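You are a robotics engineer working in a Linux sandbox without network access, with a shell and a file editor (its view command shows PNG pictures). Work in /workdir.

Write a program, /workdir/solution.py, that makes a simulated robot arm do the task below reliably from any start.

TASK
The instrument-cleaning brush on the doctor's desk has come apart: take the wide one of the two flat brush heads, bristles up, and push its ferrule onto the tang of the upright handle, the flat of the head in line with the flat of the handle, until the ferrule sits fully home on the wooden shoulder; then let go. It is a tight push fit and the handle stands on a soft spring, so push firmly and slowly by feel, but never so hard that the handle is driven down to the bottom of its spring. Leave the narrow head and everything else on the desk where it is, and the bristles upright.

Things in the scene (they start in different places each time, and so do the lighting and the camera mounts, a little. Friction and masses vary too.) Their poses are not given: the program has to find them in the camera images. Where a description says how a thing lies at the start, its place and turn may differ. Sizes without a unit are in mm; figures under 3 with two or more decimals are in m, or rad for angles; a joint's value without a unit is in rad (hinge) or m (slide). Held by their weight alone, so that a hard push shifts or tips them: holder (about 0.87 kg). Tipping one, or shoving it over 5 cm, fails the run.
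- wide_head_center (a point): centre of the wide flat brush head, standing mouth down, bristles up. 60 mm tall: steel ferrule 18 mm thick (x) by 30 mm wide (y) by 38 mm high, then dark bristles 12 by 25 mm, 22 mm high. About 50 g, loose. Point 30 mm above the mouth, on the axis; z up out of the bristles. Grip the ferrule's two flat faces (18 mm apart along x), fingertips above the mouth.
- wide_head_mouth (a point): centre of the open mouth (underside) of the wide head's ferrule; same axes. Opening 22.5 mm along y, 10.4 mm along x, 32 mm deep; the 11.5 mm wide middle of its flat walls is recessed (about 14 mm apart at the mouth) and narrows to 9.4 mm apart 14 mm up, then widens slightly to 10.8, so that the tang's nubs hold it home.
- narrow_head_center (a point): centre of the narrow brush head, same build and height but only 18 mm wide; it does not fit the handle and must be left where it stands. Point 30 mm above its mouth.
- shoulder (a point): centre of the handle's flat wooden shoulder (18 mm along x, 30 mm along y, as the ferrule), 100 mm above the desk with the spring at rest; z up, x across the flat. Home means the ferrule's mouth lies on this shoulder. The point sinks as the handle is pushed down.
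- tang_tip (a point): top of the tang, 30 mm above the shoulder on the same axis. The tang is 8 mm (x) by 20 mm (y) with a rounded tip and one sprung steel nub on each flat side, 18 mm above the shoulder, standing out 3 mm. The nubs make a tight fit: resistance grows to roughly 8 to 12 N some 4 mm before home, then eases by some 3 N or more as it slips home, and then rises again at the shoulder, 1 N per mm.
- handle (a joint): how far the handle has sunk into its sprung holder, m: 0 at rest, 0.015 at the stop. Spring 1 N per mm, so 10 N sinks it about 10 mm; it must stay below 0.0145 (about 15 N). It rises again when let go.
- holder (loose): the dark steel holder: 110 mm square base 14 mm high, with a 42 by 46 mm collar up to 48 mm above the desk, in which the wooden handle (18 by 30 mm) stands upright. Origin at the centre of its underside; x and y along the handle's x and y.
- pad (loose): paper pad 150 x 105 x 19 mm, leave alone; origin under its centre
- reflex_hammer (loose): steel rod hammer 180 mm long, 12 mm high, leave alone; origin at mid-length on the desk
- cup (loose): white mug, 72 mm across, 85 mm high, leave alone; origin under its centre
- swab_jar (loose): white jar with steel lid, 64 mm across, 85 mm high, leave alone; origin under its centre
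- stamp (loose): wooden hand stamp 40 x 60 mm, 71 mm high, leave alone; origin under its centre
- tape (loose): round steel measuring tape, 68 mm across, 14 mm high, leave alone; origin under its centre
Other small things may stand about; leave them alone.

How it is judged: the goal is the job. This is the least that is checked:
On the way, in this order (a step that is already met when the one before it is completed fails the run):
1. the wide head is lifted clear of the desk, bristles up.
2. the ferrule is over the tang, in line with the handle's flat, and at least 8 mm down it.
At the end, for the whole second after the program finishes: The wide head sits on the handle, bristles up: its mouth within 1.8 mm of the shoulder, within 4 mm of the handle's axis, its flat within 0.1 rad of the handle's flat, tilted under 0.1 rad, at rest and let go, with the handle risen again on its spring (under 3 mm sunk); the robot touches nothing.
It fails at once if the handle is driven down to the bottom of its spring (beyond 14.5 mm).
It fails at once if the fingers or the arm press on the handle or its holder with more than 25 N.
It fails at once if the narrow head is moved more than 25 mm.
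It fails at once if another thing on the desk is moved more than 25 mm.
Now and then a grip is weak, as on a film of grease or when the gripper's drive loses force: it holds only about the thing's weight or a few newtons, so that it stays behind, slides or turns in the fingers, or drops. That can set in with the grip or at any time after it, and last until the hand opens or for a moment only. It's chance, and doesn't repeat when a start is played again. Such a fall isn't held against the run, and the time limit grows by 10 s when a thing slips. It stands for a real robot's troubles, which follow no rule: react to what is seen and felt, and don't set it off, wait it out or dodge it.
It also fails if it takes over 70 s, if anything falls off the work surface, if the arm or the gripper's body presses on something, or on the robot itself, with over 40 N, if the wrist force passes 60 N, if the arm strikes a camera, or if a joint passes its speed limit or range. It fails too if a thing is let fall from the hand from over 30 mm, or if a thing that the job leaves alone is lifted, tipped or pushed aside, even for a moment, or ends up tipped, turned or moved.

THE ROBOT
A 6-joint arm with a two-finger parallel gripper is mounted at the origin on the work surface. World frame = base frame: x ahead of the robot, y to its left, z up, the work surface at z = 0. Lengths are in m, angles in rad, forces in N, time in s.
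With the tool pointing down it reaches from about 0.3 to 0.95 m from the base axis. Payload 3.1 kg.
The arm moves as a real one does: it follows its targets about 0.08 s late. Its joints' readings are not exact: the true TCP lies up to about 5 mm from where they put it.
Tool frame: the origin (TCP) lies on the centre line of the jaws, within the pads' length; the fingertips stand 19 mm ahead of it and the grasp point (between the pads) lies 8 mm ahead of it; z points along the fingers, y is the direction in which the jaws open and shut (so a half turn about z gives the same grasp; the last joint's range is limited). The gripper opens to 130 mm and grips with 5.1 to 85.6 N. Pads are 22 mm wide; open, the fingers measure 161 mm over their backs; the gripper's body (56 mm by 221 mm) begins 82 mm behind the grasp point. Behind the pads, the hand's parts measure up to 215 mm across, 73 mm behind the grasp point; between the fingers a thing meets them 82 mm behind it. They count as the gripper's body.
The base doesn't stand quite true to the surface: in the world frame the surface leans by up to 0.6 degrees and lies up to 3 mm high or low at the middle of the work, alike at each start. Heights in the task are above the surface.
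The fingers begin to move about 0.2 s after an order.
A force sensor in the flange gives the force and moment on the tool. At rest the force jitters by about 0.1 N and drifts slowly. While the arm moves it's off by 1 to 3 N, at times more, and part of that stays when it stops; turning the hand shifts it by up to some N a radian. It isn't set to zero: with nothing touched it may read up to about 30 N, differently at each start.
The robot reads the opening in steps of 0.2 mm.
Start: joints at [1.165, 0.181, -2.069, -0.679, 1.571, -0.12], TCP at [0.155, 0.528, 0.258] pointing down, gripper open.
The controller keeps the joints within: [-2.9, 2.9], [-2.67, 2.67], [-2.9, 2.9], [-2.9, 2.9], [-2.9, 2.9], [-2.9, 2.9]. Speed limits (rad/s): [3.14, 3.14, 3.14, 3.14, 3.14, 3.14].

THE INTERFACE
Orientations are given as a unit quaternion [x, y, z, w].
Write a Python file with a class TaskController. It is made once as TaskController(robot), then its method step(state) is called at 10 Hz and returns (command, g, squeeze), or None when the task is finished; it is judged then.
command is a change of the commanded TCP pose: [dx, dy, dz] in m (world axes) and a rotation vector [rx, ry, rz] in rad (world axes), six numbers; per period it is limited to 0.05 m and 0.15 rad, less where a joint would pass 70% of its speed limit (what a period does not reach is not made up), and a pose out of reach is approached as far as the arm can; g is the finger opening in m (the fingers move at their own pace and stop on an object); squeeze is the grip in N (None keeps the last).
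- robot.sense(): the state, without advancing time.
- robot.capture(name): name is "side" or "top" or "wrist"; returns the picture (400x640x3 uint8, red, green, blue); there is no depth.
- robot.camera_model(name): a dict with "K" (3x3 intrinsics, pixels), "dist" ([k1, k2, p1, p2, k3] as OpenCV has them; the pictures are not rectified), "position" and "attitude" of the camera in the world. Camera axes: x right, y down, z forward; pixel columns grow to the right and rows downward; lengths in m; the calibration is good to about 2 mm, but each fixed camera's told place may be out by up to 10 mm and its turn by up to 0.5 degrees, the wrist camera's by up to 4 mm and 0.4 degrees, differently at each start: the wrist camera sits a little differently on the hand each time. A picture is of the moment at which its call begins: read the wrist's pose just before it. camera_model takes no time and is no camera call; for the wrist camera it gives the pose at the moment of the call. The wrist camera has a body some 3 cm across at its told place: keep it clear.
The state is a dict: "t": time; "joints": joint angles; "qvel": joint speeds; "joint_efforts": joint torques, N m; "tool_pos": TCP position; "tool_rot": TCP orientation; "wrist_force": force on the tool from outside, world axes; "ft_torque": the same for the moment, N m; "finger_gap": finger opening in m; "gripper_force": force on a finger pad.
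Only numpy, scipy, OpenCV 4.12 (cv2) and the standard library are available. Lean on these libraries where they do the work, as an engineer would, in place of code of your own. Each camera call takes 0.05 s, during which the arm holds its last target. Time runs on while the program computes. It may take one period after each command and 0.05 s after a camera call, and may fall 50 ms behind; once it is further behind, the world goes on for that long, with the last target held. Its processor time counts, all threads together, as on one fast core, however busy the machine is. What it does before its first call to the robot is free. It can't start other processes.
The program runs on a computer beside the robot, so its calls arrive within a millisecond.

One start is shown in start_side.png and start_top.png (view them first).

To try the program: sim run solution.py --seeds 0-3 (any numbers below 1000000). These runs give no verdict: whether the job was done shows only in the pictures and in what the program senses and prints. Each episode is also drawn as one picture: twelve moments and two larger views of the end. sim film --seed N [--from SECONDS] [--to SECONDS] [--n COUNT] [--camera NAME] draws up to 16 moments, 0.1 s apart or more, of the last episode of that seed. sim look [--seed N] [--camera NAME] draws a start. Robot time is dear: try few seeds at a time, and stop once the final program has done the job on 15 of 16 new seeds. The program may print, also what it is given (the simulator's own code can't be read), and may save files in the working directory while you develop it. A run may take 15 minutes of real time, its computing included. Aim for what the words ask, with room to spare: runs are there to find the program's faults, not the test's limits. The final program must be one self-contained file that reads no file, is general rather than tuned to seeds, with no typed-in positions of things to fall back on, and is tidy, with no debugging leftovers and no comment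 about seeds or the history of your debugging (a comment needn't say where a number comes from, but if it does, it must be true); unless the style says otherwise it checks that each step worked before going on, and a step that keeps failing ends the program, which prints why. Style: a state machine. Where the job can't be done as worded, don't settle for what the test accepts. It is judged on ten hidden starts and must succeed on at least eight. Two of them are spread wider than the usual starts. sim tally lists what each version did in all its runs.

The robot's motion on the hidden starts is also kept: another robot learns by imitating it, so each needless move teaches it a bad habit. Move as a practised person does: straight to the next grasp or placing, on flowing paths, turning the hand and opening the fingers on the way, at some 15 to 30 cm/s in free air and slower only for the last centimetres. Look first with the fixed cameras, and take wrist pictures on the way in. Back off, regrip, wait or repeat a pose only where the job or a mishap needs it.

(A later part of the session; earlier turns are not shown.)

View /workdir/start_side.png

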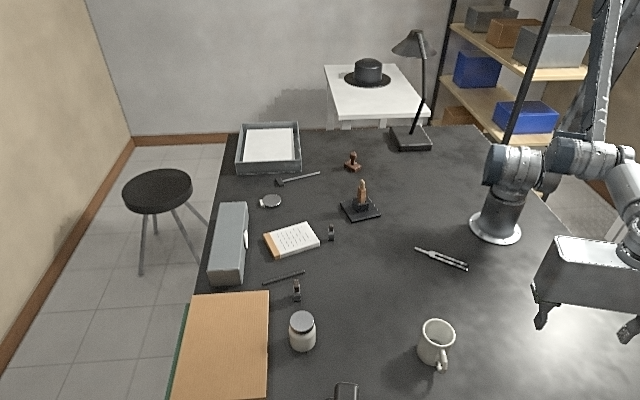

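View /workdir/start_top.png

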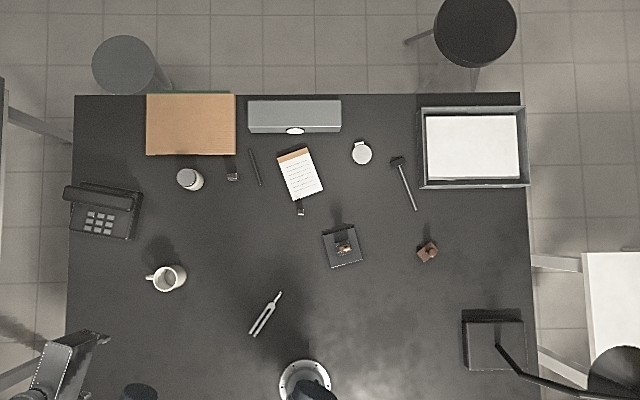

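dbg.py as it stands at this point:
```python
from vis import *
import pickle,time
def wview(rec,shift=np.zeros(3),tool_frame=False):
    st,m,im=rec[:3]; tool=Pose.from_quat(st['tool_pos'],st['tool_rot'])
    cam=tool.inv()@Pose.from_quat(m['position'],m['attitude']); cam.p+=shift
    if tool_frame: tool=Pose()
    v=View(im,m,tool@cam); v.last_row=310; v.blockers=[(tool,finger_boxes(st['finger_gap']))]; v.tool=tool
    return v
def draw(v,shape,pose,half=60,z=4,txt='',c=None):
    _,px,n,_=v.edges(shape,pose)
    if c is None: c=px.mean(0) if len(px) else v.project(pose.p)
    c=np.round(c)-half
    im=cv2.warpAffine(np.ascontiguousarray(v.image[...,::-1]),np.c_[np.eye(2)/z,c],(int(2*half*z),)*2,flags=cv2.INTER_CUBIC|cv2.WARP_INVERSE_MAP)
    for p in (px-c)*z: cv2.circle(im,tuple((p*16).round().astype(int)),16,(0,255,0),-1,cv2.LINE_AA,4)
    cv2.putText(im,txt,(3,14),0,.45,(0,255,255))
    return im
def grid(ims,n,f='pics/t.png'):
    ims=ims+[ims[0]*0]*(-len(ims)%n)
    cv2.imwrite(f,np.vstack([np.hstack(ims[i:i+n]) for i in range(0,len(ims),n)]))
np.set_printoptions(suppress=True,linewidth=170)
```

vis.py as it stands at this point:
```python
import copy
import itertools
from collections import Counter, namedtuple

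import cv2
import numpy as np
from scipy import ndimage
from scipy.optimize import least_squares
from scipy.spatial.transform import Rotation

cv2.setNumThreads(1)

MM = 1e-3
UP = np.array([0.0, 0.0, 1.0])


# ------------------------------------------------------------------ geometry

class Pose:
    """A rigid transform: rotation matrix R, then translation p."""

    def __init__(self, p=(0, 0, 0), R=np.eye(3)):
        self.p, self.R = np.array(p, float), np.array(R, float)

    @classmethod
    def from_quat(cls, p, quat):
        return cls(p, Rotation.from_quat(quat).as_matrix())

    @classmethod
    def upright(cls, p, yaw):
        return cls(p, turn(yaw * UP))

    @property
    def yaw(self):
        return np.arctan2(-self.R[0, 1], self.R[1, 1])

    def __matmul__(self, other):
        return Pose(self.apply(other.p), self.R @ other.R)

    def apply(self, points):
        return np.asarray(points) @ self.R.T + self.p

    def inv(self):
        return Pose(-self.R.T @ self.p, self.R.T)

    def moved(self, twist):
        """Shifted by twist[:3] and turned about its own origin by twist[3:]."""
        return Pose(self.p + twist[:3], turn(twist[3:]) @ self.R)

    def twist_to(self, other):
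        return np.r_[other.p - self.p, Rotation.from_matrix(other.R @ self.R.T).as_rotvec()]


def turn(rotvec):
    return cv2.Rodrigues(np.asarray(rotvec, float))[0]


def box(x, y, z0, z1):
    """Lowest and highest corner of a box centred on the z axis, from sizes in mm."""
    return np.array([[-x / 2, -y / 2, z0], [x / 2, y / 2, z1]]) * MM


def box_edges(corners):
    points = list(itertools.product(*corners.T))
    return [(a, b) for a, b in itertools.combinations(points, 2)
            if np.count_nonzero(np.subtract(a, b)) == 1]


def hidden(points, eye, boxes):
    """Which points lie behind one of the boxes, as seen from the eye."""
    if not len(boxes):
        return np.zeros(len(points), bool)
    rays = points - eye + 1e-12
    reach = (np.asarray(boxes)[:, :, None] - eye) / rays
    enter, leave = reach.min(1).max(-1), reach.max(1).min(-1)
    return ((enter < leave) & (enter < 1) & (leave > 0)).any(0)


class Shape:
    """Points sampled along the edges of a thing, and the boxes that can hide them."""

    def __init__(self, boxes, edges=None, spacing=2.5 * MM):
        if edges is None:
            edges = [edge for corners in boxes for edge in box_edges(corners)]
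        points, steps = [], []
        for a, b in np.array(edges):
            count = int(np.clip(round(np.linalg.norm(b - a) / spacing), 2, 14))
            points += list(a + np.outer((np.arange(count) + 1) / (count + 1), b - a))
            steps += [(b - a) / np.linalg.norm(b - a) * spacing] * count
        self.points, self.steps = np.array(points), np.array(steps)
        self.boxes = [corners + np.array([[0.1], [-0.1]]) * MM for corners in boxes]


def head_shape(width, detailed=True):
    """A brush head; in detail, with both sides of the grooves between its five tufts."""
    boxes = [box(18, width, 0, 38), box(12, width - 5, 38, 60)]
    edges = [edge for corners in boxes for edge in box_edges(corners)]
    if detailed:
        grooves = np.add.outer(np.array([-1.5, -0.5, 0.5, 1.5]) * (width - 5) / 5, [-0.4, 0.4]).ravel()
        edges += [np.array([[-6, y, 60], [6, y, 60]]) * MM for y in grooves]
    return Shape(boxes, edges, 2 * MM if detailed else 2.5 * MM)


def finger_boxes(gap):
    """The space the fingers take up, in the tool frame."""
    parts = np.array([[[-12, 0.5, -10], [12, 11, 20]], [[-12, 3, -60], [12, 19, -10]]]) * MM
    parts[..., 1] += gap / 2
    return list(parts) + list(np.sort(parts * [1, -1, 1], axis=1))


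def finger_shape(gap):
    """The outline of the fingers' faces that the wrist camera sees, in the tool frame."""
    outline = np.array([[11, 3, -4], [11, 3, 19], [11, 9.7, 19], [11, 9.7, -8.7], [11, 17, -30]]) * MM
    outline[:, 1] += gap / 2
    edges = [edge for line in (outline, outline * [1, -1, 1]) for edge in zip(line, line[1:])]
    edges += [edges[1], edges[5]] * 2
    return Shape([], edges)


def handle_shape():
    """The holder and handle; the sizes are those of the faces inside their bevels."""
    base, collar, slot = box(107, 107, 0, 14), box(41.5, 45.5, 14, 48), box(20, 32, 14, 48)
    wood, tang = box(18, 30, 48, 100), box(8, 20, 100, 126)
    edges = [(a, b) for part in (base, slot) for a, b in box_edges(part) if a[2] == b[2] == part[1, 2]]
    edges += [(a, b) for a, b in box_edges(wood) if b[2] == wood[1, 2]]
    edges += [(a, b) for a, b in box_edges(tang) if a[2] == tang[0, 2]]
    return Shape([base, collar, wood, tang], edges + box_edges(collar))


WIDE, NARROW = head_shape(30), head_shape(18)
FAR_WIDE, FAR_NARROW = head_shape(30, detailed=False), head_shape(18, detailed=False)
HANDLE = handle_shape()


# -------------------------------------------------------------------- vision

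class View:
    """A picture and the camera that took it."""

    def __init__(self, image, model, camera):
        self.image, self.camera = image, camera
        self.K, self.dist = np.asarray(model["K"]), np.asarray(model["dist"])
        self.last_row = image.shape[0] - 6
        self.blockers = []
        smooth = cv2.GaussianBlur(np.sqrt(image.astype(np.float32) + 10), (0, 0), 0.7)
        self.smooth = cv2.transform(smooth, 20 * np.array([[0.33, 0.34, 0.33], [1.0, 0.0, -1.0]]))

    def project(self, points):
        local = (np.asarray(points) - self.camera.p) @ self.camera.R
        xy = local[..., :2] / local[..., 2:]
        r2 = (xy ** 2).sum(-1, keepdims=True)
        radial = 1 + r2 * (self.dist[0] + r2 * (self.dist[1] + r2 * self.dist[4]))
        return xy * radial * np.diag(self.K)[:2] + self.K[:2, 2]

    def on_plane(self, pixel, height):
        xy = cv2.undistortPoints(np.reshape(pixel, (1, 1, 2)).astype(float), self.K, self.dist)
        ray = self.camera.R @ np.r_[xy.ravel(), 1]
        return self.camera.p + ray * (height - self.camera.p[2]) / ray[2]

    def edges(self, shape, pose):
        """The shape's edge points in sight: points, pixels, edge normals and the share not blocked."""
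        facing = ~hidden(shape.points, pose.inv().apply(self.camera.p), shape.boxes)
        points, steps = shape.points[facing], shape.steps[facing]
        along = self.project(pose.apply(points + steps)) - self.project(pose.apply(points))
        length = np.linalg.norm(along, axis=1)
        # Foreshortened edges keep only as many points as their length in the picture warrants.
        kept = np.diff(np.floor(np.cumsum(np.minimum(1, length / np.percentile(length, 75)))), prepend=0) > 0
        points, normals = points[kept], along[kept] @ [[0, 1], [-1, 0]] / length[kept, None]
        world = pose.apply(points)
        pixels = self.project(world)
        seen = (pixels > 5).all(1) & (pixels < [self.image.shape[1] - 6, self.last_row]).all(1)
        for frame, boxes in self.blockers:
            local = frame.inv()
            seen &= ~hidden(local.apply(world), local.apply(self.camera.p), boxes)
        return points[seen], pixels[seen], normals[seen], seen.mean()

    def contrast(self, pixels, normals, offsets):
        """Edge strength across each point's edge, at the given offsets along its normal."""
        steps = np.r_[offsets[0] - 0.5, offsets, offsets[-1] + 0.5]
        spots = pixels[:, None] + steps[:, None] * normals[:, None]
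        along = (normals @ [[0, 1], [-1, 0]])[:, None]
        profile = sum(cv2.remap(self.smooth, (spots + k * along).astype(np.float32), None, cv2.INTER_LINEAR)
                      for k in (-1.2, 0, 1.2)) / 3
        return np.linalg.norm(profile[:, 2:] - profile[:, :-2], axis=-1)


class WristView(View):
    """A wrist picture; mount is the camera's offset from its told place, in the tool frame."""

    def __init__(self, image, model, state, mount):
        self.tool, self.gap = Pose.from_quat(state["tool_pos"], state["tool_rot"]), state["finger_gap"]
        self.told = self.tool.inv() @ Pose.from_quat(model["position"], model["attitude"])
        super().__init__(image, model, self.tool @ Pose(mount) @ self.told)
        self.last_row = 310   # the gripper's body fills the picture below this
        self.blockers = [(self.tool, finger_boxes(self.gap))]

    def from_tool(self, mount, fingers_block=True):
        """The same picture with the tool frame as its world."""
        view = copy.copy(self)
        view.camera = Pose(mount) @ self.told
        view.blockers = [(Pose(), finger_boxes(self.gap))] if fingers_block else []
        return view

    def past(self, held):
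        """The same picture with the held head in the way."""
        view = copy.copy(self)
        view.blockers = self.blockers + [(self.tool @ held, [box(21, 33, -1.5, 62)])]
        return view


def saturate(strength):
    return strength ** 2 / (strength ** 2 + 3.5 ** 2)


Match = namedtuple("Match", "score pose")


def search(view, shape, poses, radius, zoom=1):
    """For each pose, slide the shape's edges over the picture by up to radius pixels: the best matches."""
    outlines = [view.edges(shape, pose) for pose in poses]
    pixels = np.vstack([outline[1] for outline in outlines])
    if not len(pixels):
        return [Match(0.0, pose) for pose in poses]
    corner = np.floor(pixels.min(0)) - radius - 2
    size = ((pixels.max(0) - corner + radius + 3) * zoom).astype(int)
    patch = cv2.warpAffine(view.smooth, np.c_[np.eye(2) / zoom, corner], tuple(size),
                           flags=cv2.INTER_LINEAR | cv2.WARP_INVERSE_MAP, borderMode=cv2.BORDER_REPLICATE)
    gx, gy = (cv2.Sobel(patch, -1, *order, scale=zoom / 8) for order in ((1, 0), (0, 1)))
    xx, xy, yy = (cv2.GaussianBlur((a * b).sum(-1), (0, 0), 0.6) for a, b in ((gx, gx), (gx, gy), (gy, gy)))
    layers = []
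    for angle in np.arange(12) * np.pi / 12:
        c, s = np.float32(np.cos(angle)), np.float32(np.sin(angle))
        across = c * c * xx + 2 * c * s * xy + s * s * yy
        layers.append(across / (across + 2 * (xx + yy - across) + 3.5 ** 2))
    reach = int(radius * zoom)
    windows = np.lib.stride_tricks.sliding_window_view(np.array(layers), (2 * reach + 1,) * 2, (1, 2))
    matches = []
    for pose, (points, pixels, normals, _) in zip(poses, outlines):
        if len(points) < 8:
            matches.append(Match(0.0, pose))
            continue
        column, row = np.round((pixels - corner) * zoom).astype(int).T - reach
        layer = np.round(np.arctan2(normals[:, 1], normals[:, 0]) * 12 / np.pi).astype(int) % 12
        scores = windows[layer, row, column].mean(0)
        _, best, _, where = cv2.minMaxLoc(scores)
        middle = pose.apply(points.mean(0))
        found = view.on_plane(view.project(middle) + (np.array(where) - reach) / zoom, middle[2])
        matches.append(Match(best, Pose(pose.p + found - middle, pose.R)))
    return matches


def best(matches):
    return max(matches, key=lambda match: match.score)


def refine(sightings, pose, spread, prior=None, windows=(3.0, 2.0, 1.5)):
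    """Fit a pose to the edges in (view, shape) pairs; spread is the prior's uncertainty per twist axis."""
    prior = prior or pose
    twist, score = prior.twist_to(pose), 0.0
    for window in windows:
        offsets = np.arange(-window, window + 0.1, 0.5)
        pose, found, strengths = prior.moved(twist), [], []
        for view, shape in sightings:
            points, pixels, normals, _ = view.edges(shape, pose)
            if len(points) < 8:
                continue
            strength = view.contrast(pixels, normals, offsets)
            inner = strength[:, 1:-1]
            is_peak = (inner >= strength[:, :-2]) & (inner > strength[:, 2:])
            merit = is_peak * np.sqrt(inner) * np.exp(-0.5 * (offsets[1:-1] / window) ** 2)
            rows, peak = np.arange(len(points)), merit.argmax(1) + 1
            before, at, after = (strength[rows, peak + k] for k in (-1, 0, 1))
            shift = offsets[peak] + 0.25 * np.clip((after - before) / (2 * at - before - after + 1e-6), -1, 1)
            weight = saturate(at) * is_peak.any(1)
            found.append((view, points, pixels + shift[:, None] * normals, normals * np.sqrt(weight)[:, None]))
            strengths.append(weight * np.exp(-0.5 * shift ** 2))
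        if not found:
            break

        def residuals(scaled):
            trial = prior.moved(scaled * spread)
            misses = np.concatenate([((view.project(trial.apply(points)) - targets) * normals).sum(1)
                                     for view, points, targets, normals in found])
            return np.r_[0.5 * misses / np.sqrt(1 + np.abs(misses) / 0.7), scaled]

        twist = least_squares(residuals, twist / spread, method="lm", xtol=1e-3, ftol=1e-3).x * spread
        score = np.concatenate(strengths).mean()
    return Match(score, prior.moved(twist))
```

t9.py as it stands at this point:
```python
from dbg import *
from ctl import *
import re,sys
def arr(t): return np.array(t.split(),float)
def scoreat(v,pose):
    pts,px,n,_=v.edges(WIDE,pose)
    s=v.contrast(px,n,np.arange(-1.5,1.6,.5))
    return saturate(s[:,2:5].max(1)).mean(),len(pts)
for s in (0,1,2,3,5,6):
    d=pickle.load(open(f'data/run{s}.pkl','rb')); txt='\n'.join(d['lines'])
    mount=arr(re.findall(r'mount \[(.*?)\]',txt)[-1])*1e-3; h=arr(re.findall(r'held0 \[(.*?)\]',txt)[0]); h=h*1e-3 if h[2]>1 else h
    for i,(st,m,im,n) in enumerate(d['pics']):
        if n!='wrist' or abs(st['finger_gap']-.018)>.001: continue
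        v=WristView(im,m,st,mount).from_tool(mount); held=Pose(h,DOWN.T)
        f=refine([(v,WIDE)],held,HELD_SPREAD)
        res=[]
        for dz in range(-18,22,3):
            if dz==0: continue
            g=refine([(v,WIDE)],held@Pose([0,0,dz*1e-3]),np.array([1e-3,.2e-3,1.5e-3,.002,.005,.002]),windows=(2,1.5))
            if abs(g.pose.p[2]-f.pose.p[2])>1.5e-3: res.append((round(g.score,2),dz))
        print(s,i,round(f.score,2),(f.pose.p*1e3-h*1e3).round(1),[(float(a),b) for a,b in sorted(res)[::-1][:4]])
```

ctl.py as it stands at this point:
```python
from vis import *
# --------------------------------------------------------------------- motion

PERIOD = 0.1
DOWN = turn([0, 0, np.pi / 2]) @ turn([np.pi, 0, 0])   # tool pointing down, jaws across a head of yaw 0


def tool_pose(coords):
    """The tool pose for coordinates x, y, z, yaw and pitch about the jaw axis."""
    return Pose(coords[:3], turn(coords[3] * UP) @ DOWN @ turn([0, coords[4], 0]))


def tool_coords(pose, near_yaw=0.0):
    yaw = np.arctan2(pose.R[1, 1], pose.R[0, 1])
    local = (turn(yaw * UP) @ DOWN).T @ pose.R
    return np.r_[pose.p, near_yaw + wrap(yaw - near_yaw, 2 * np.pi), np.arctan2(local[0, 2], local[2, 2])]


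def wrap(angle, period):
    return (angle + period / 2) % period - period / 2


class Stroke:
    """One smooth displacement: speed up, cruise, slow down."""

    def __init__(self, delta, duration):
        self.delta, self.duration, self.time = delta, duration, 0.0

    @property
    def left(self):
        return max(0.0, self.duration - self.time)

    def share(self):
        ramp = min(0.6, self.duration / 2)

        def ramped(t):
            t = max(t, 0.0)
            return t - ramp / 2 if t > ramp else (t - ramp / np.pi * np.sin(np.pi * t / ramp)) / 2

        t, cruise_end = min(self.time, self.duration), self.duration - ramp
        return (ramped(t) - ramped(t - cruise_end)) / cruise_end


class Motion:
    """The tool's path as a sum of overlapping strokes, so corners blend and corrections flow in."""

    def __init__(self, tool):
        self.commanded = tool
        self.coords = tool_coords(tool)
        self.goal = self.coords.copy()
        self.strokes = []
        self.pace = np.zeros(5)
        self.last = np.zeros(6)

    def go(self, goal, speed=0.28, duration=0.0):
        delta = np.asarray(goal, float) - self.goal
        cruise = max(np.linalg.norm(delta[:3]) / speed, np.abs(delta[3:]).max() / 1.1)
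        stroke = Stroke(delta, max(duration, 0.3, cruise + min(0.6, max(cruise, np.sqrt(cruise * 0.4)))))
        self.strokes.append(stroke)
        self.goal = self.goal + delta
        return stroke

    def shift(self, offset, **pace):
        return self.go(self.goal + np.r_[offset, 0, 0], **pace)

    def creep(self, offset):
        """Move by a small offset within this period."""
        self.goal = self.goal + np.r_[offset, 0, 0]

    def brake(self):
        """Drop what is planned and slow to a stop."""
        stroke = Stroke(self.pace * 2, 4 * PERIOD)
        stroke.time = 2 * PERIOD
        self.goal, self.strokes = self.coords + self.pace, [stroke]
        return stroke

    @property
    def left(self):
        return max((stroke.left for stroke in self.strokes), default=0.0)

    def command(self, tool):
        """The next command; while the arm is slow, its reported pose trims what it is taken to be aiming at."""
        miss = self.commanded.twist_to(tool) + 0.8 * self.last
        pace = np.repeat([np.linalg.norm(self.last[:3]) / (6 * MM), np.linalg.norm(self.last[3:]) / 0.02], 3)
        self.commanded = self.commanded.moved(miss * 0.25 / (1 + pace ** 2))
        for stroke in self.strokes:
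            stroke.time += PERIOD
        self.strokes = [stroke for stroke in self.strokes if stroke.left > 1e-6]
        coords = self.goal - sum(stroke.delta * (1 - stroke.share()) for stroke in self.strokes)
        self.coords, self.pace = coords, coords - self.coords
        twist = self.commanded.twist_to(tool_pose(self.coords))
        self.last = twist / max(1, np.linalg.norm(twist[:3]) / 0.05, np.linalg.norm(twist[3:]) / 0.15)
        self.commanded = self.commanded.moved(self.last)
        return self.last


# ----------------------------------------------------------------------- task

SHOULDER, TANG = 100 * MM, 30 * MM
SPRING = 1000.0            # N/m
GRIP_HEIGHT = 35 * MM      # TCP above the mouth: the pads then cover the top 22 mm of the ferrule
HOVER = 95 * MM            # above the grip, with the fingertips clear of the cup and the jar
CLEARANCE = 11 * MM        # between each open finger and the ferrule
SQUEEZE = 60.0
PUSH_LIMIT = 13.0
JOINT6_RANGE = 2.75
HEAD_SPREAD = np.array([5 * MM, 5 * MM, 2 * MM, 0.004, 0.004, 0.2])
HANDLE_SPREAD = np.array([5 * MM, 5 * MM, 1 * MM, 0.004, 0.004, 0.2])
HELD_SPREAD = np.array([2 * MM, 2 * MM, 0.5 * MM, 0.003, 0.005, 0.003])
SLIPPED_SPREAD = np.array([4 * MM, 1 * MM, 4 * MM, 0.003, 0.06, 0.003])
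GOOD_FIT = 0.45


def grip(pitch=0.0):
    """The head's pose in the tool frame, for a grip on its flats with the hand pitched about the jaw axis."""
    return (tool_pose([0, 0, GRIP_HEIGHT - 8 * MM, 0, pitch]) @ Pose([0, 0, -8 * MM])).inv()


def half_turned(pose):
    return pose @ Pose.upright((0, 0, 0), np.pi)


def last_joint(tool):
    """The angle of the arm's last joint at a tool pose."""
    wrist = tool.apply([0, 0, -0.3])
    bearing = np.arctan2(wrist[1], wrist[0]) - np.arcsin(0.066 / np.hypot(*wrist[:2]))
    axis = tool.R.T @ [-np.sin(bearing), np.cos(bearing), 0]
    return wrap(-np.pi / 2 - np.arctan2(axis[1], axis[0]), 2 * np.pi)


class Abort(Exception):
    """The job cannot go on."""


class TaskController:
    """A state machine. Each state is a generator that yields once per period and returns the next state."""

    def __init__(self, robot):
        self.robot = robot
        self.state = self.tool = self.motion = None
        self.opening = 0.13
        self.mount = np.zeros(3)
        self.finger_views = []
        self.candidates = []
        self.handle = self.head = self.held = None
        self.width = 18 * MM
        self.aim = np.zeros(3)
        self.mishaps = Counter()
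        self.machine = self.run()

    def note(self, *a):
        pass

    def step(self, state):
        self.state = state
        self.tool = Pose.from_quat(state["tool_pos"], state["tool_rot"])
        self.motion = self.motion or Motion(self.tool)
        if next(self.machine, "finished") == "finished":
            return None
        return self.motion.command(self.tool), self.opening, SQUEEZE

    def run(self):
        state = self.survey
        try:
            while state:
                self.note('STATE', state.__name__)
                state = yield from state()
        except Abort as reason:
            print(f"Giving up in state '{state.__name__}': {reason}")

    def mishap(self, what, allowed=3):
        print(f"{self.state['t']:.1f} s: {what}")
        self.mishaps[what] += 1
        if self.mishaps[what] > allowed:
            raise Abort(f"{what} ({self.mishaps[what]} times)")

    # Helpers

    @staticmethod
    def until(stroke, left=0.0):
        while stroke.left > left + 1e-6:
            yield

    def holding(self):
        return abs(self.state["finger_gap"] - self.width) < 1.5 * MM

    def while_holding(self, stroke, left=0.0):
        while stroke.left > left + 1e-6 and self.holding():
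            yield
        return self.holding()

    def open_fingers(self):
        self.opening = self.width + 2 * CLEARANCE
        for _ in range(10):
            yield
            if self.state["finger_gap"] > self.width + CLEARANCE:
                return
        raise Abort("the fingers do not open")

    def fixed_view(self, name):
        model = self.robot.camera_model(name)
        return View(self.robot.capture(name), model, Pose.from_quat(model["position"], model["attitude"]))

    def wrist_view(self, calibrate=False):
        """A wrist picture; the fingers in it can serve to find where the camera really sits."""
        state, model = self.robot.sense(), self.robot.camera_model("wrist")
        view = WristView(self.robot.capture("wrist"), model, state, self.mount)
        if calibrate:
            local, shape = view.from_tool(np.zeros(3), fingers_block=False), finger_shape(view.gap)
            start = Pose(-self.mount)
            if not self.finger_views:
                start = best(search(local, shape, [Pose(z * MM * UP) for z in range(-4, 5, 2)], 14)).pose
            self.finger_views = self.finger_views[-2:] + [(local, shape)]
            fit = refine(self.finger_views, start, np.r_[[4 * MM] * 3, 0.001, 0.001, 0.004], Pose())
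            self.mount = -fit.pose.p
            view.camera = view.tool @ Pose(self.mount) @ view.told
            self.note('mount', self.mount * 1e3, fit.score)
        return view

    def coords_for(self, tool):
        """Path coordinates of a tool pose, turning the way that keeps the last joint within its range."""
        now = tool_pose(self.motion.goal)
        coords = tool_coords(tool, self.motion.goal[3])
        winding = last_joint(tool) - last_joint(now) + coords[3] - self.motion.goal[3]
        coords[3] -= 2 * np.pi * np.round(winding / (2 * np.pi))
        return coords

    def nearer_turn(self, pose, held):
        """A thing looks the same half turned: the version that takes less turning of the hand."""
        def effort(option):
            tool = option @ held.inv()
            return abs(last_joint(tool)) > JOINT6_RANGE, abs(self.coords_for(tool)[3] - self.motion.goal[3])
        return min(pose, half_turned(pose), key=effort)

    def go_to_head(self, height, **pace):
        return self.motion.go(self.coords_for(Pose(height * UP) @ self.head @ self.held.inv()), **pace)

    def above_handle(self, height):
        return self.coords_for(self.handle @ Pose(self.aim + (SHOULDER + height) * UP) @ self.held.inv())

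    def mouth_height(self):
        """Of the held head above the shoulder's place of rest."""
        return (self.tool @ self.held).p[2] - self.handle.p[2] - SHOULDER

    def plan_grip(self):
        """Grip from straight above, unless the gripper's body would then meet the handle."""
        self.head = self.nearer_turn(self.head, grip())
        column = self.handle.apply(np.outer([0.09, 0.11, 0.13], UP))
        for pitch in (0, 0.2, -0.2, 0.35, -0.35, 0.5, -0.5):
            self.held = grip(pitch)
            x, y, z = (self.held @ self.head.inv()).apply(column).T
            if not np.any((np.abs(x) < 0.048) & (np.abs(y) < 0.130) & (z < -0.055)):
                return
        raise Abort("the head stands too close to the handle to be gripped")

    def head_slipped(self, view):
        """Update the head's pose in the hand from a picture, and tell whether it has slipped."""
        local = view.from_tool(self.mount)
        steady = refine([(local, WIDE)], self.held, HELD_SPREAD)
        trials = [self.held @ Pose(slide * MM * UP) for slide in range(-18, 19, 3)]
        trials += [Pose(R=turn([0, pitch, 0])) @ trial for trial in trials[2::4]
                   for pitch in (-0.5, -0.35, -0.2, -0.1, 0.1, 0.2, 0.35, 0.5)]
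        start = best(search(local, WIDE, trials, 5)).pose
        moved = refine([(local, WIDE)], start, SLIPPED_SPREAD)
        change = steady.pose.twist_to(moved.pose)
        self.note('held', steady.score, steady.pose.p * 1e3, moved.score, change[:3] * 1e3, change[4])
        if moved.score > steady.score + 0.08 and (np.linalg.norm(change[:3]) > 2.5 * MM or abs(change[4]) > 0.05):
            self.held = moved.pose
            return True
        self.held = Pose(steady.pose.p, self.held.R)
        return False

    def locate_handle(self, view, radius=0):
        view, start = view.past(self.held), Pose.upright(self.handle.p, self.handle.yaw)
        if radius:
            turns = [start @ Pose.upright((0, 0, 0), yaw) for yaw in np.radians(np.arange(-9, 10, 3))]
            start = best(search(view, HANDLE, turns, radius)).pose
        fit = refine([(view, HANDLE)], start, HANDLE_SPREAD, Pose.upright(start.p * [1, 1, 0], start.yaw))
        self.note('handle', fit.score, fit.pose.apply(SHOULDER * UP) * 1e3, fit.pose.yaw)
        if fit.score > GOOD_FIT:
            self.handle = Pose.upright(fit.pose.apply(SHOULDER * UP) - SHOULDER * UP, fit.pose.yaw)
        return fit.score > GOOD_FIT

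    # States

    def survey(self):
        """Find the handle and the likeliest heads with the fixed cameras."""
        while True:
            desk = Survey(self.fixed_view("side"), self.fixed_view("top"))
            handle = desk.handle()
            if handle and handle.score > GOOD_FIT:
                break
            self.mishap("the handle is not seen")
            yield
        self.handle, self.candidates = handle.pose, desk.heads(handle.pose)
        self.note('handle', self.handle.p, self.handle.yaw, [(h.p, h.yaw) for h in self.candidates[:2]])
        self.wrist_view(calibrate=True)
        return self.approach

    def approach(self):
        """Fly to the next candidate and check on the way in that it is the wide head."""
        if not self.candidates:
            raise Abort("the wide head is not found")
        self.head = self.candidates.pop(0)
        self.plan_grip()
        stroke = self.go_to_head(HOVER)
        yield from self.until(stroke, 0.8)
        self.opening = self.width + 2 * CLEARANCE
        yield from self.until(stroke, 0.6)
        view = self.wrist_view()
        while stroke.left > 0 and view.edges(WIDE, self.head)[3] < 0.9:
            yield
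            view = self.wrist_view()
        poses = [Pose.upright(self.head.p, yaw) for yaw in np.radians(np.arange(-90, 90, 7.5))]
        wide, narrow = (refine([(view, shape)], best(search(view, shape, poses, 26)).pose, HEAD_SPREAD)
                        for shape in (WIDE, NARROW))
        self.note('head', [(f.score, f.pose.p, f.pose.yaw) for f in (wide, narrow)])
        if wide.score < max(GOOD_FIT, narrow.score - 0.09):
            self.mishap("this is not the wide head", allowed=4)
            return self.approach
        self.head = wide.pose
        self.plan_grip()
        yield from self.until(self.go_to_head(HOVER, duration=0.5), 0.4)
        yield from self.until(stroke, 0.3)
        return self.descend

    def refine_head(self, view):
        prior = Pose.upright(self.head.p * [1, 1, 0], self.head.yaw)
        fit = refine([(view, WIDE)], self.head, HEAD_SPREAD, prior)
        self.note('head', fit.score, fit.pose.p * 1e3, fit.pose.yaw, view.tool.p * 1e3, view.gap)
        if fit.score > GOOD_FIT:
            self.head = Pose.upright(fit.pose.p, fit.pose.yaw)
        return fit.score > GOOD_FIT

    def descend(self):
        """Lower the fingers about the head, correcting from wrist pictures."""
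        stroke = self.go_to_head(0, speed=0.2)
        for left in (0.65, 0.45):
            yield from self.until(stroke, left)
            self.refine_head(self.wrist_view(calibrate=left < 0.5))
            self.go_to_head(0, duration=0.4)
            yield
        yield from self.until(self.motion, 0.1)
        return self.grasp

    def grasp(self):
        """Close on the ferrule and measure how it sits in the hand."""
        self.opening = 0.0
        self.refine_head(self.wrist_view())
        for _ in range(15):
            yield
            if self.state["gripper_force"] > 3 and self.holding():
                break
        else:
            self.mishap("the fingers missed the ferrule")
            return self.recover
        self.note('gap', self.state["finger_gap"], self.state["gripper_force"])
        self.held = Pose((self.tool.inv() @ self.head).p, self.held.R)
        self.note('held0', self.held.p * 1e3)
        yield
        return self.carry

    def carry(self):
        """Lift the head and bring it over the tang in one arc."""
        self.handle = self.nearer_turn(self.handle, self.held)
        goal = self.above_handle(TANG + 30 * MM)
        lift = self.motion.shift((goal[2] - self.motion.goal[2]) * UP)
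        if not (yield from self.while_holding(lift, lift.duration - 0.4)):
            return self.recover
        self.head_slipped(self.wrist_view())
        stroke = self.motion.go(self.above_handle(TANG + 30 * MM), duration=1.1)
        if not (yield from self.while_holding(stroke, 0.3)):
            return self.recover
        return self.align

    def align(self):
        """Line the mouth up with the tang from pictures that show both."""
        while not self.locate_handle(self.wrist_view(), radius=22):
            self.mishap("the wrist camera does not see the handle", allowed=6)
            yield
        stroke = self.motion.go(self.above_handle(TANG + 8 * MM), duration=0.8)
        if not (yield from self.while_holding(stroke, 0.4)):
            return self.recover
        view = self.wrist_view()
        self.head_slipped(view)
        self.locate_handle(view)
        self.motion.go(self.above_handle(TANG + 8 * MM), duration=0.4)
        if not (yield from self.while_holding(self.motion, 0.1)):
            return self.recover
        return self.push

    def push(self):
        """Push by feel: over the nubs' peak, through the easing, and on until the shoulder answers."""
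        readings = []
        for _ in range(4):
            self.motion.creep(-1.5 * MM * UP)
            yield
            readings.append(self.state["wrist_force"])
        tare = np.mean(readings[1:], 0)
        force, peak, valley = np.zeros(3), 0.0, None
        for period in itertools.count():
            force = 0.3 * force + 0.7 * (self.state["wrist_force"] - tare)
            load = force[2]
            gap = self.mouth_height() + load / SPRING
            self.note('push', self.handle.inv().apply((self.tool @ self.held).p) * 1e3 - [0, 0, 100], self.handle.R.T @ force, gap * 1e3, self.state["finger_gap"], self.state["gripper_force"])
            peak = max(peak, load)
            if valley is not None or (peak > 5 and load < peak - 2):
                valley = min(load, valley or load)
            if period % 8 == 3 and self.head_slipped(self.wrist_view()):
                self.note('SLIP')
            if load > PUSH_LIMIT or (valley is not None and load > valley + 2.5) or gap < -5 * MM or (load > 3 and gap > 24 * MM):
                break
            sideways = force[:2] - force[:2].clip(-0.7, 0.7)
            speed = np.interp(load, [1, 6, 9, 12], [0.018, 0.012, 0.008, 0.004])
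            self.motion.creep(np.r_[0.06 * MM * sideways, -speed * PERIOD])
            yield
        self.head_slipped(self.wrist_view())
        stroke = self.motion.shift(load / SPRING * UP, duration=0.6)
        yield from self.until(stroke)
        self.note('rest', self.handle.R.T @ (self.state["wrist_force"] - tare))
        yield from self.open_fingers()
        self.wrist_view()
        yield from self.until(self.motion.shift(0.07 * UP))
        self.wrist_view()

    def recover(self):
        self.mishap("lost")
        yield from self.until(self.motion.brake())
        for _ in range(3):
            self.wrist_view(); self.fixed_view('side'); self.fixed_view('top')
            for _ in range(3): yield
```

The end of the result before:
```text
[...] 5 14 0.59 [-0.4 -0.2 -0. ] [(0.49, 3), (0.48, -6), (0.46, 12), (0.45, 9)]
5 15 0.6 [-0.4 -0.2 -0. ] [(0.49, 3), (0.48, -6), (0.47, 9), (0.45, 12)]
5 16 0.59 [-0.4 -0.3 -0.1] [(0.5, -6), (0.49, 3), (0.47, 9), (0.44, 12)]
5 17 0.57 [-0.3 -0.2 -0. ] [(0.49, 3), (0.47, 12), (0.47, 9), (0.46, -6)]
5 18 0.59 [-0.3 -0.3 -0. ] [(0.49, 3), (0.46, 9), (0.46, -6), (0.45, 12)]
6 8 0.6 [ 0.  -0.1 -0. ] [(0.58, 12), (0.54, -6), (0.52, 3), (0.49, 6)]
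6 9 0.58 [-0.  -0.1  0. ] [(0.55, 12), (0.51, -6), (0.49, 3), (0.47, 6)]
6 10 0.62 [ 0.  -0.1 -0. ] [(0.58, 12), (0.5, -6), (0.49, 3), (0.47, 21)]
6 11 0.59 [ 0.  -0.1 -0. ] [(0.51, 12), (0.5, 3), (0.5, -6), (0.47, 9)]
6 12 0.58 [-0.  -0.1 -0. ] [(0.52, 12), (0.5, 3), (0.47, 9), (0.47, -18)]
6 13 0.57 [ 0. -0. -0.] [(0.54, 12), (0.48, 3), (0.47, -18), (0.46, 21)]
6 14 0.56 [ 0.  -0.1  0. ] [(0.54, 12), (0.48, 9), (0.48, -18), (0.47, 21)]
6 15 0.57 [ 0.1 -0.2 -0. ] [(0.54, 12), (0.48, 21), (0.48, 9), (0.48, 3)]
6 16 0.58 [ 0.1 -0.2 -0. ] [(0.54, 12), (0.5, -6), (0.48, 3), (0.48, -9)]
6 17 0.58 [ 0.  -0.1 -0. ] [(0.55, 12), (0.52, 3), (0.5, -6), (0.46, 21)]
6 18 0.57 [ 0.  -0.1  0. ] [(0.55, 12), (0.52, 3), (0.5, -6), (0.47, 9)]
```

```bash
cd /workdir; python3 - <<'E'
s=open('vis.py').read()
a=s.index('def hidden'); b=s.index('class Shape')
s=s[:a]+'''def first_hit(eye, rays, boxes):
    """How many ray lengths from the eye each ray first meets a box (infinite if never)."""
    reach = (np.asarray(boxes)[:, :, None] - eye) / (rays + 1e-12)
    enter, leave = reach.min(1).max(-1), reach.max(1).min(-1)
    return np.where((enter < leave) & (leave > 0), enter, np.inf).min(0)


def hidden(points, eye, boxes):
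    return first_hit(eye, points - eye, boxes) < 1 if len(boxes) else np.zeros(len(points), bool)


'''+s[b:]
s+='''

class Imprint:
    """The pattern of edges along the held head's middle, as the wrist camera saw it at the grip.

    Sought again in later pictures, it tells whether and how far the head has slid. Views are in the tool frame.
    """

    SLIDES = np.arange(-20, 20.1, 0.5) * MM

    def __init__(self, view, held):
        eye, local = view.camera.p * [1, 0, 1], held.inv()
        angles = np.arange(0.1, 0.65, 0.0012)
        rays = np.c_[-np.sin(angles), np.zeros_like(angles), np.cos(angles)]
        depth = first_hit(local.apply(eye), rays @ held.R, [box(18, 30, -4, 38), box(12, 25, 38, 60)])
        points = eye + (rays * depth[:, None].clip(0, 1))[np.isfinite(depth)]
        points = points[view.project(points)[:, 1] < view.last_row]
        self.points = points + np.outer(np.linspace(-3.5, 3.5, 7) * MM, [0, 1, 0])[:, None]
        self.axis = held.R[:, 2]
        self.pattern = self.read(view, np.zeros(1))[0][0]

    def read(self, view, slides):
        pixels = view.project(self.points + np.outer(slides, self.axis)[:, None, None]).astype(np.float32)
        samples = cv2.remap(view.smooth, pixels.reshape(-1, *pixels.shape[2:]), None, cv2.INTER_LINEAR)
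        profile = samples.reshape(pixels.shape).mean(1)
        slope = np.linalg.norm(np.gradient(profile, axis=1), axis=-1)
        slope /= ndimage.gaussian_filter1d(slope, 10, axis=1) + 0.5
        return ndimage.gaussian_filter1d(slope, 1.2, axis=1), pixels[:, 0, :, 1] < view.last_row

    def likeness(self, view):
        """The correlation with the pattern for each of SLIDES along the head's axis."""
        patterns, seen = self.read(view, self.SLIDES)
        return np.array([np.corrcoef(pattern[valid], self.pattern[valid])[0, 1] * np.sqrt(valid.mean())
                         if valid.sum() > 20 else 0.0 for pattern, valid in zip(patterns, seen)])
'''
open('vis.py','w').write(s)
E
cat > t9.py <<'E'
from dbg import *
from ctl import *
import re,sys
def arr(t): return np.array(t.split(),float)
for s in sys.argv[1].split(','):
    d=pickle.load(open(f'data/run{s}.pkl','rb')); txt='\n'.join(d['lines'])
    mount=arr(re.findall(r'mount \[(.*?)\]',txt)[-1])*1e-3; h=arr(re.findall(r'held0 \[(.*?)\]',txt)[0]); h=h*1e-3 if h[2]>1 else h
    imp=None; prev=None
    for i,(st,m,im,n) in enumerate(d['pics']):
        if n!='wrist': continue
        v=WristView(im,m,st,mount).from_tool(mount); held=Pose(h,DOWN.T)
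        if abs(st['finger_gap']-.018)>.001: prev=v; continue
        if imp is None: imp=Imprint(v,held); v=prev
        t=time.process_time();L=imp.likeness(v); t=time.process_time()-t;S=imp.SLIDES*1e3
        near=np.abs(S)<=1; far=np.abs(S)>2
        print(s,i,'%.2f @%.1f | %.2f @%.1f'%(L[near].max(),S[near][L[near].argmax()],L[far].max(),S[far][L[far].argmax()]),round(t,3))
E
OMP_NUM_THREADS=1 python3 t9.py 0,1,2,3,5,6
```

```text
0 7 0.86 @-1.0 | 0.54 @-2.5 0.01
0 8 0.61 @0.5 | 0.21 @2.5 0.009
0 9 0.59 @0.5 | 0.23 @-12.5 0.009
0 10 0.41 @0.5 | 0.40 @-12.0 0.01
0 11 0.38 @0.5 | 0.40 @-11.0 0.009
0 12 0.38 @0.5 | 0.40 @-10.5 0.009
0 13 0.37 @0.5 | 0.42 @-10.5 0.009
0 14 0.42 @0.0 | 0.30 @-10.5 0.009
0 15 0.42 @0.0 | 0.32 @-10.0 0.009
1 7 0.85 @1.0 | 0.32 @2.5 0.01
1 8 0.61 @0.5 | 0.17 @2.5 0.01
1 9 0.66 @0.5 | 0.25 @-19.5 0.009
1 10 0.66 @0.5 | 0.23 @-2.5 0.01
2 7 0.16 @-1.0 | 0.86 @-3.0 0.008
2 8 0.22 @-1.0 | 0.56 @-2.5 0.008
2 9 0.08 @-1.0 | 0.51 @-3.0 0.007
2 10 0.15 @-1.0 | 0.47 @-3.0 0.007
2 11 0.15 @-1.0 | 0.42 @-2.5 0.007
2 12 0.11 @-1.0 | 0.39 @-13.5 0.007
2 13 0.09 @-1.0 | 0.36 @-13.5 0.007
2 14 0.14 @-1.0 | 0.39 @-2.5 0.007
3 9 -0.21 @-1.0 | 0.90 @-5.0 0.008
3 10 0.79 @0.5 | 0.28 @19.0 0.008
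3 11 0.78 @0.5 | 0.32 @18.5 0.008
3 12 0.75 @0.5 | 0.31 @18.5 0.008
5 8 0.86 @-0.5 | 0.30 @9.0 0.009
5 9 0.80 @0.0 | 0.42 @-10.5 0.008
5 10 0.68 @0.5 | 0.34 @-9.5 0.008
5 11 0.69 @0.5 | 0.34 @-9.5 0.008
5 12 0.68 @0.5 | 0.36 @-9.5 0.008
5 13 0.69 @0.5 | 0.34 @-9.5 0.008
5 14 0.67 @0.5 | 0.34 @-9.5 0.008
5 15 0.68 @0.5 | 0.33 @-9.5 0.008
5 16 0.66 @0.5 | 0.34 @-9.5 0.008
5 17 0.68 @0.5 | 0.37 @-9.5 0.008
5 18 0.68 @0.5 | 0.35 @-9.5 0.008
6 8 0.82 @0.0 | 0.35 @19.5 0.008
6 9 0.89 @0.0 | 0.19 @20.0 0.008
6 10 0.83 @0.0 | 0.17 @20.0 0.008
6 11 0.79 @0.0 | 0.15 @20.0 0.007
6 12 0.82 @0.0 | 0.15 @20.0 0.008
6 13 0.82 @0.0 | 0.16 @20.0 0.007
6 14 0.81 @0.0 | 0.15 @20.0 0.007
6 15 0.78 @0.0 | 0.15 @20.0 0.007
6 16 0.80 @0.0 | 0.14 @20.0 0.007
6 17 0.83 @0.0 | 0.17 @-2.5 0.007
6 18 0.81 @0.0 | 0.16 @-2.5 0.007
```

```bash
cd /workdir; python3 - <<'E'
s=open('vis.py').read()
a=s.index('    def likeness')
s=s[:a]+'''    def slide(self, view):
        """How far the head has slid along its axis since the last look; None if it has turned or gone."""
        patterns, seen = self.read(view, self.SLIDES)
        likeness = np.array([np.corrcoef(pattern[valid], self.pattern[valid])[0, 1] * np.sqrt(valid.mean())
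                             if valid.sum() > 20 else 0.0 for pattern, valid in zip(patterns, seen)])
        steady = np.abs(self.SLIDES) <= 1.2 * MM
        self.dbg = likeness[steady].max(), self.SLIDES[steady][likeness[steady].argmax()], likeness[~steady].max(), self.SLIDES[~steady][likeness[~steady].argmax()]
        index = np.argmax(likeness + 0.12 * steady)
        if likeness[index] < (0.25 if steady[index] else 0.45):
            return None
        self.pattern = np.where(seen[index], (self.pattern + patterns[index]) / 2, self.pattern)
        if steady[index]:
            return 0.0
        self.points = self.points + self.SLIDES[index] * self.axis
        return self.SLIDES[index]
'''
open('vis.py','w').write(s)

s=open('ctl.py').read()
s=s.replace('''        self.last = np.zeros(6)
''','''        self.last = np.zeros(6)
        self.in_contact = False
''').replace('''        self.commanded = self.commanded.moved(miss * 0.25 / (1 + pace ** 2))
''','''        if not self.in_contact:
            self.commanded = self.commanded.moved(miss * 0.25 / (1 + pace ** 2))
''').replace('while the arm is slow, its','while the arm is slow and free, its')
a=s.index('    def head_slipped'); b=s.index('    def locate_handle')
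s=s[:a]+'''    def follow_slide(self, view):
        """Update the head's pose in the hand from a picture; returns the slide, or None if it is not recognised."""
        slide = self.imprint.slide(view.from_tool(self.mount))
        self.note('slide', slide, self.imprint.dbg)
        if slide:
            self.held = self.held @ Pose(slide * UP)
        return slide

    def force(self):
        return self.state["wrist_force"] - self.tare

    def give_way(self, force, speed):
        """Move up or down for one period, yielding to sideways force."""
        sideways = force[:2] - force[:2].clip(-0.7, 0.7)
        self.motion.creep(np.r_[(0.12 * MM * sideways).clip(-0.5 * MM, 0.5 * MM), speed * PERIOD])

    def unload(self):
        """Rise until the handle is back up on its spring."""
        for _ in range(20):
            force = self.force()
            if force[2] < 3:
                return
            self.give_way(force, np.interp(force[2], [3, 8], [0.012, 0.028]))
            yield

'''+s[b:]
s=s.replace('''        self.aim = np.zeros(3)
''','''        self.aim = np.zeros(3)
        self.grip = self.imprint = self.tare = None
        self.on_tang = False
''')
s=s.replace('''(self.head @ self.held.inv())''','XX').replace("self.head @ self.held.inv()), **pace)","self.head @ self.grip.inv()), **pace)")
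s=s.replace('''            self.held = grip(pitch)
            x, y, z = (self.held @''','''            self.grip = grip(pitch)
            x, y, z = (self.grip @''')
s=s.replace('''        self.motion.command(self.tool), self''','YY')
s=s.replace('''        self.motion = self.motion or Motion(self.tool)
''','''        self.motion = self.motion or Motion(self.tool)
        self.forces.append(state["wrist_force"])
''').replace('''        self.mishaps = Counter()
''','''        self.forces = deque(maxlen=7)
        self.mishaps = Counter()
''')
s=s.replace('''SLIPPED_SPREAD = np.array([4 * MM, 1 * MM, 4 * MM, 0.003, 0.06, 0.003])
''','''ON_TANG_SPREAD = np.array([1 * MM, 1 * MM, 3 * MM, 0.04, 0.04, 0.04])
''').replace("HELD_SPREAD = np.array([2 * MM, 2 * MM, 0.5 * MM","HELD_SPREAD = np.array([1 * MM, 0.5 * MM, 0.5 * MM")
a=s.index('    def grasp(self)')
s=s[:a]+'''    def grasp(self):
        """Close on the ferrule and note how it sits in the hand."""
        self.opening = 0.0
        if not self.on_tang:
            self.refine_head(self.wrist_view())
        for _ in range(15):
            yield
            if self.holding():
                break
            self.motion.in_contact = self.state["finger_gap"] < self.width + CLEARANCE
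        else:
            self.mishap("the fingers missed the ferrule")
            return self.find_again
        self.note('gap', self.state["finger_gap"], self.state["gripper_force"])
        yield
        view, seen = self.wrist_view().from_tool(self.mount), self.tool.inv() @ self.head
        centred = Pose(seen.p * [1, 0, 1], self.grip.R)
        self.held = Pose(refine([(view, WIDE)], centred, HELD_SPREAD, windows=(1.5,)).pose.p, centred.R)
        self.imprint = Imprint(view, self.held)
        self.note('held0', self.held.p * 1e3, seen.p * 1e3)
        return self.push if self.on_tang else self.carry

    def carry(self):
        """Lift the head and bring it over the tang in one arc."""
        self.motion.in_contact = False
        self.handle = self.nearer_turn(self.handle, self.held)
        goal = self.above_handle(TANG + 30 * MM)
        lift = self.motion.shift((goal[2] - self.motion.goal[2]) * UP)
        yield from self.while_holding(lift, lift.duration - 0.3)
        slide = self.follow_slide(self.wrist_view())
        if not self.holding() or slide is None or slide < -4 * MM:
            self.mishap("the head did not come up with the hand")
            return self.set_down
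        stroke = self.motion.go(self.above_handle(TANG + 30 * MM), duration=1.1)
        if (yield from self.while_holding(stroke, 0.3)):
            return self.align
        self.mishap("the head slipped on the way")
        return self.set_down

    def align(self):
        """Line the mouth up with the tang from pictures that show both."""
        for left, radius in ((0.4, 22), (0.2, 0)):
            view = self.wrist_view()
            if not self.holding() or self.follow_slide(view) is None:
                self.mishap("the head slipped on the way")
                return self.set_down
            if not self.locate_handle(view, radius):
                self.mishap("the wrist camera does not see the handle")
                yield from self.until(self.motion.go(self.above_handle(TANG + 30 * MM)))
                return self.align
            self.motion.go(self.above_handle(TANG + 8 * MM), duration=2 * left)
            yield from self.while_holding(self.motion, left)
        yield from self.while_holding(self.motion, 0.1)
        return self.enter

    def enter(self):
        """Slip the mouth over the tang's tip, and back off if it lands on it instead."""
        readings = list(self.forces)[-2:]
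        while self.holding() and self.mouth_height() > TANG - 9 * MM:
            if self.mouth_height() > TANG + MM:
                readings.append(self.state["wrist_force"])
                self.tare = np.median(readings, 0)
            self.motion.in_contact = self.mouth_height() < TANG + MM
            force = self.force()
            self.note('enter', self.handle.inv().apply((self.tool @ self.held).p) * 1e3 - [0, 0, 100], self.handle.R.T @ force)
            if force[2] > 3.5:
                return self.back_off
            self.give_way(force * self.motion.in_contact, -0.02)
            yield
        if not self.holding():
            self.mishap("the head slipped on the way")
            return self.set_down
        if self.follow_slide(self.wrist_view()) and self.mouth_height() > TANG - 5 * MM:
            return self.back_off
        self.on_tang = True
        return self.push

    def back_off(self):
        """Lift off the tang's tip and aim a little to one side."""
        self.mishap("the mouth missed the tang", allowed=len(AIMS))
        self.aim = AIMS[self.mishaps["the mouth missed the tang"] - 1]
        yield from self.until(self.motion.shift(15 * MM * UP), 0.1)
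        self.motion.in_contact = False
        yield from self.until(self.motion.go(self.above_handle(TANG + 20 * MM)), 0.1)
        return self.align

    def push(self):
        """Push by feel: over the nubs' peak, through the easing, and on until the shoulder answers."""
        self.motion.in_contact = True
        force, peak, valley = self.force(), 0.0, None
        for period in range(1, 100):
            force = 0.3 * force + 0.7 * self.force()
            load = force[2]
            gap = self.mouth_height() + load / SPRING
            self.note('push', self.handle.inv().apply((self.tool @ self.held).p) * 1e3 - [0, 0, 100], self.handle.R.T @ force, gap * 1e3, self.state["finger_gap"], self.state["gripper_force"])
            peak = max(peak, load)
            if valley is not None or (peak > 5 and load < peak - 1.8):
                valley = load if valley is None else min(load, valley)
            answered = valley is not None and load > valley + 2.5
            if period % 6 == 0 or answered or load > PUSH_LIMIT:
                if self.follow_slide(self.wrist_view()) != 0:
                    break
            if gap < -6 * MM or not self.holding():
                break
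            if answered or load > PUSH_LIMIT:
                yield from self.unload()
                if gap < (4 if answered else 2.5) * MM or self.mishaps["the head slipped in the push"]:
                    return self.release
                self.mishap("the ferrule stuck short of the shoulder", allowed=2)
                return self.push
            self.give_way(force, -np.interp(load, [1, 6, 9, 12], [0.02, 0.014, 0.009, 0.005]))
            yield
        self.mishap("the head slipped in the push")
        yield from self.unload()
        return self.regrip

    def head_on_tang(self, view):
        """The best match of a head on the tang, anywhere from home to barely on."""
        poses = [self.handle @ Pose((SHOULDER + gap * MM) * UP) for gap in range(0, 25, 3)]
        return refine([(view, WIDE)], best(search(view, WIDE, poses, 4)).pose, ON_TANG_SPREAD)

    def regrip(self):
        """Leave the head standing on the tang and take a fresh grip."""
        yield from self.open_fingers()
        self.motion.in_contact = False
        fit = self.head_on_tang(self.wrist_view())
        self.note('ontang', fit.score, self.handle.inv().apply(fit.pose.p) * 1e3, self.handle.twist_to(fit.pose)[3:])
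        if fit.score < GOOD_FIT:
            return self.find_again
        self.head = Pose(fit.pose.p, self.handle.R)
        yield from self.until(self.go_to_head(0, duration=0.5))
        return self.grasp

    def release(self):
        """Let go, rise clear and see that the head has stayed on."""
        yield from self.open_fingers()
        self.note('rest', self.handle.R.T @ self.force())
        stroke = self.motion.shift(0.06 * UP, speed=0.2)
        yield from self.until(stroke)
        fit = self.head_on_tang(self.wrist_view())
        self.note('ontang', fit.score, self.handle.inv().apply(fit.pose.p) * 1e3, self.handle.twist_to(fit.pose)[3:])

    def set_down(self):
        return self.find_again
        yield

    def find_again(self):
        self.mishap("lost")
        yield from self.until(self.motion.brake())
        for _ in range(3):
            self.wrist_view(); self.fixed_view('side'); self.fixed_view('top')
            for _ in range(3): yield
'''
s=s.replace("GOOD_FIT = 0.45\n","GOOD_FIT = 0.45\nAIMS = np.array([[0, 0, 0], [0, 2, 0], [0, -2, 0], [1.5, 0, 0], [-1.5, 0, 0], [0, 4, 0], [0, -4, 0]]) * MM\n")
open('ctl.py','w').write(s)
E
sed -i 's/import Counter, namedtuple/import Counter, deque, namedtuple/' vis.py
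cat > t10.py <<'E'
from dbg import *
from ctl import *
import re,sys
def arr(t): return np.array(t.split(),float)
for s in sys.argv[1].split(','):
    d=pickle.load(open(f'data/run{s}.pkl','rb')); txt='\n'.join(d['lines'])
    mount=arr(re.findall(r'mount \[(.*?)\]',txt)[-1])*1e-3
    m=re.search(r'\[(\d+)\] head \(\(\S+ \[(.*?)\]',txt); i=int(m[1]); p=arr(m[2])*[1,1,0]+[.005,-.006,0]
    st,m,im,n=d['pics'][i]; view=WristView(im,m,st,mount)
    poses = [Pose.upright(p, yaw) for yaw in np.radians(np.arange(-90, 90, 7.5))]
    t=time.process_time()
    for shape in (WIDE,NARROW):
        b=best(search(view, shape, poses, 26)); f=refine([(view, shape)], b.pose, HEAD_SPREAD)
        print(s,'%.2f %.2f'%(b.score,f.score),(f.pose.p*1e3).round(1),round(f.pose.yaw,3),end=' | ')
        if shape is WIDE: h=f.pose
    print(round(time.process_time()-t,3),end='')
    for k in (1,2,3):
        st,m,im,n=d['pics'][i+k]; view=WristView(im,m,st,mount); f=refine([(view, WIDE)], h, HEAD_SPREAD,Pose.upright(h.p*[1,1,0],h.yaw)); h=f.pose
        print(' %.2f'%f.score,(f.pose.p*1e3).round(1),round(f.pose.yaw,3),end='')
    print()
E
OMP_NUM_THREADS=1 python3 t10.py 0,1,2,3,5,6; OMP_NUM_THREADS=1 python3 t5.py | grep -v "fing\|^H"
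```

```text
0 0.62 0.66 [587.8 265.6   0.3] -0.934 | 0 0.54 0.58 [591.2 268.    0.1] -0.93 | 0.041 0.70 [587.5 264.9   0.6] -0.93 0.60 [587.2 264.4   0.5] -0.933 0.69 [587.6 264.6   0.6] -0.931
1 0.53 0.53 [601.8 222.3  -0.1] -0.627 | 1 0.49 0.46 [605.  226.8   0.4] -0.634 | 0.04 0.68 [601.2 222.   -0.5] -0.622 0.69 [601.1 221.8   0.1] -0.615 0.73 [601.5 222.2   1.3] -0.616
2 0.58 0.51 [506.3 264.8   0. ] -0.521 | 2 0.62 0.59 [507.9 273.2  -0. ] -0.481 | 0.042 0.51 [505.9 265.5  -0. ] -0.553 0.53 [505.6 265.7  -0.3] -0.59 0.40 [505.1 265.6  -0.4] -0.602
3 0.66 0.71 [505.6 258.4   0.4] 1.123 | 3 0.65 0.63 [503.3 259.5   0.2] 1.124 | 0.041 0.66 [505.6 258.4   0.4] 1.129 0.66 [505.6 258.4   0.6] 1.122 0.63 [505.8 258.8   0.6] 1.12
5 0.63 0.65 [425.   72.1  -0. ] -0.969 | 5 0.59 0.61 [430.3  75.7  -0.3] -0.951 | 0.042 0.56 [425.   71.9   0.1] -0.995 0.57 [424.8  71.6   0.5] -1.001 0.65 [424.5  71.1   0. ] -0.982
6 0.69 0.72 [544.2  70.2   0.1] -0.049 | 6 0.69 0.66 [544.5  76.5  -0.2] -0.046 | 0.04 0.71 [543.   69.8   0.5] -0.093 0.69 [543.   69.8   0.5] -0.103 0.63 [543.1  70.2   1.4] -0.092
[4.04484707 1.44657836 0.89116516]
8 0.47 0.44 [450.8 270.6   0.1] -0.166 | 8 0.68 0.72 [450.1 265.7   0.2] -0.319 | 0.04
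10 0.51 0.46 [451.6 272.    1.2] -0.266 | 10 0.7 0.75 [450.  265.8   0.8] -0.317 | 0.04
12 0.53 0.53 [450.  265.   -1.1] -0.289 | 12 0.71 0.73 [450.2 265.9  -0.7] -0.307 | 0.04
13 0.52 0.42 [448.6 260.5   1.2] -0.271 | 13 0.76 0.7 [450.  265.6   0.6] -0.301 | 0.041
15 0.62 0.65 [424.8  72.2   1.1] -0.959 | 15 0.57 0.57 [430.   75.2  -0.9] -0.967 | 0.041
17 0.6 0.55 [424.3  69.   -2.8] -0.973 | 17 0.56 0.58 [429.2  72.5  -2.7] -0.987 | 0.042
19 0.57 0.56 [424.4  69.3  -2.6] -0.967 | 19 0.55 0.58 [429.1  72.8  -1.7] -0.947 | 0.04
21 0.58 0.63 [428.2  72.3  -1.7] -0.961 | 21 0.56 0.6 [430.9  74.2  -1.7] -0.929 | 0.039
[ 1.00563149  1.54880029 -3.72516987]
8 0.59 0.55 [553.5 208.8  -0.1] 0.234 | 8 0.75 0.67 [554.8 203.5  -1.1] 0.194 | 0.04
10 0.59 0.52 [553.9 208.3   1. ] 0.237 | 10 0.75 0.71 [555.1 203.1   0.8] 0.236 | 0.04
12 0.58 0.53 [553.  210.6   1.3] 0.243 | 12 0.75 0.69 [554.8 203.5   0.8] 0.225 | 0.04
13 0.53 0.55 [553.8 206.9   0.2] 0.219 | 13 0.72 0.76 [554.4 203.5   0.7] 0.225 | 0.037
15 0.68 0.6 [543.2  69.3   0.5] -0.103 | 15 0.67 0.58 [544.   73.9  -0.1] -0.052 | 0.04
17 0.67 0.62 [542.9  69.3   0.3] -0.114 | 17 0.7 0.55 [543.5  74.2   0.4] -0.129 | 0.039
19 0.65 0.57 [542.9  68.6   0.2] -0.104 | 19 0.67 0.49 [543.3  74.4   0.6] -0.155 | 0.039
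21 0.63 0.55 [543.4  73.5   1. ] -0.129 | 21 0.64 0.58 [542.9  68.5  -0.9] -0.124 | 0.038
```

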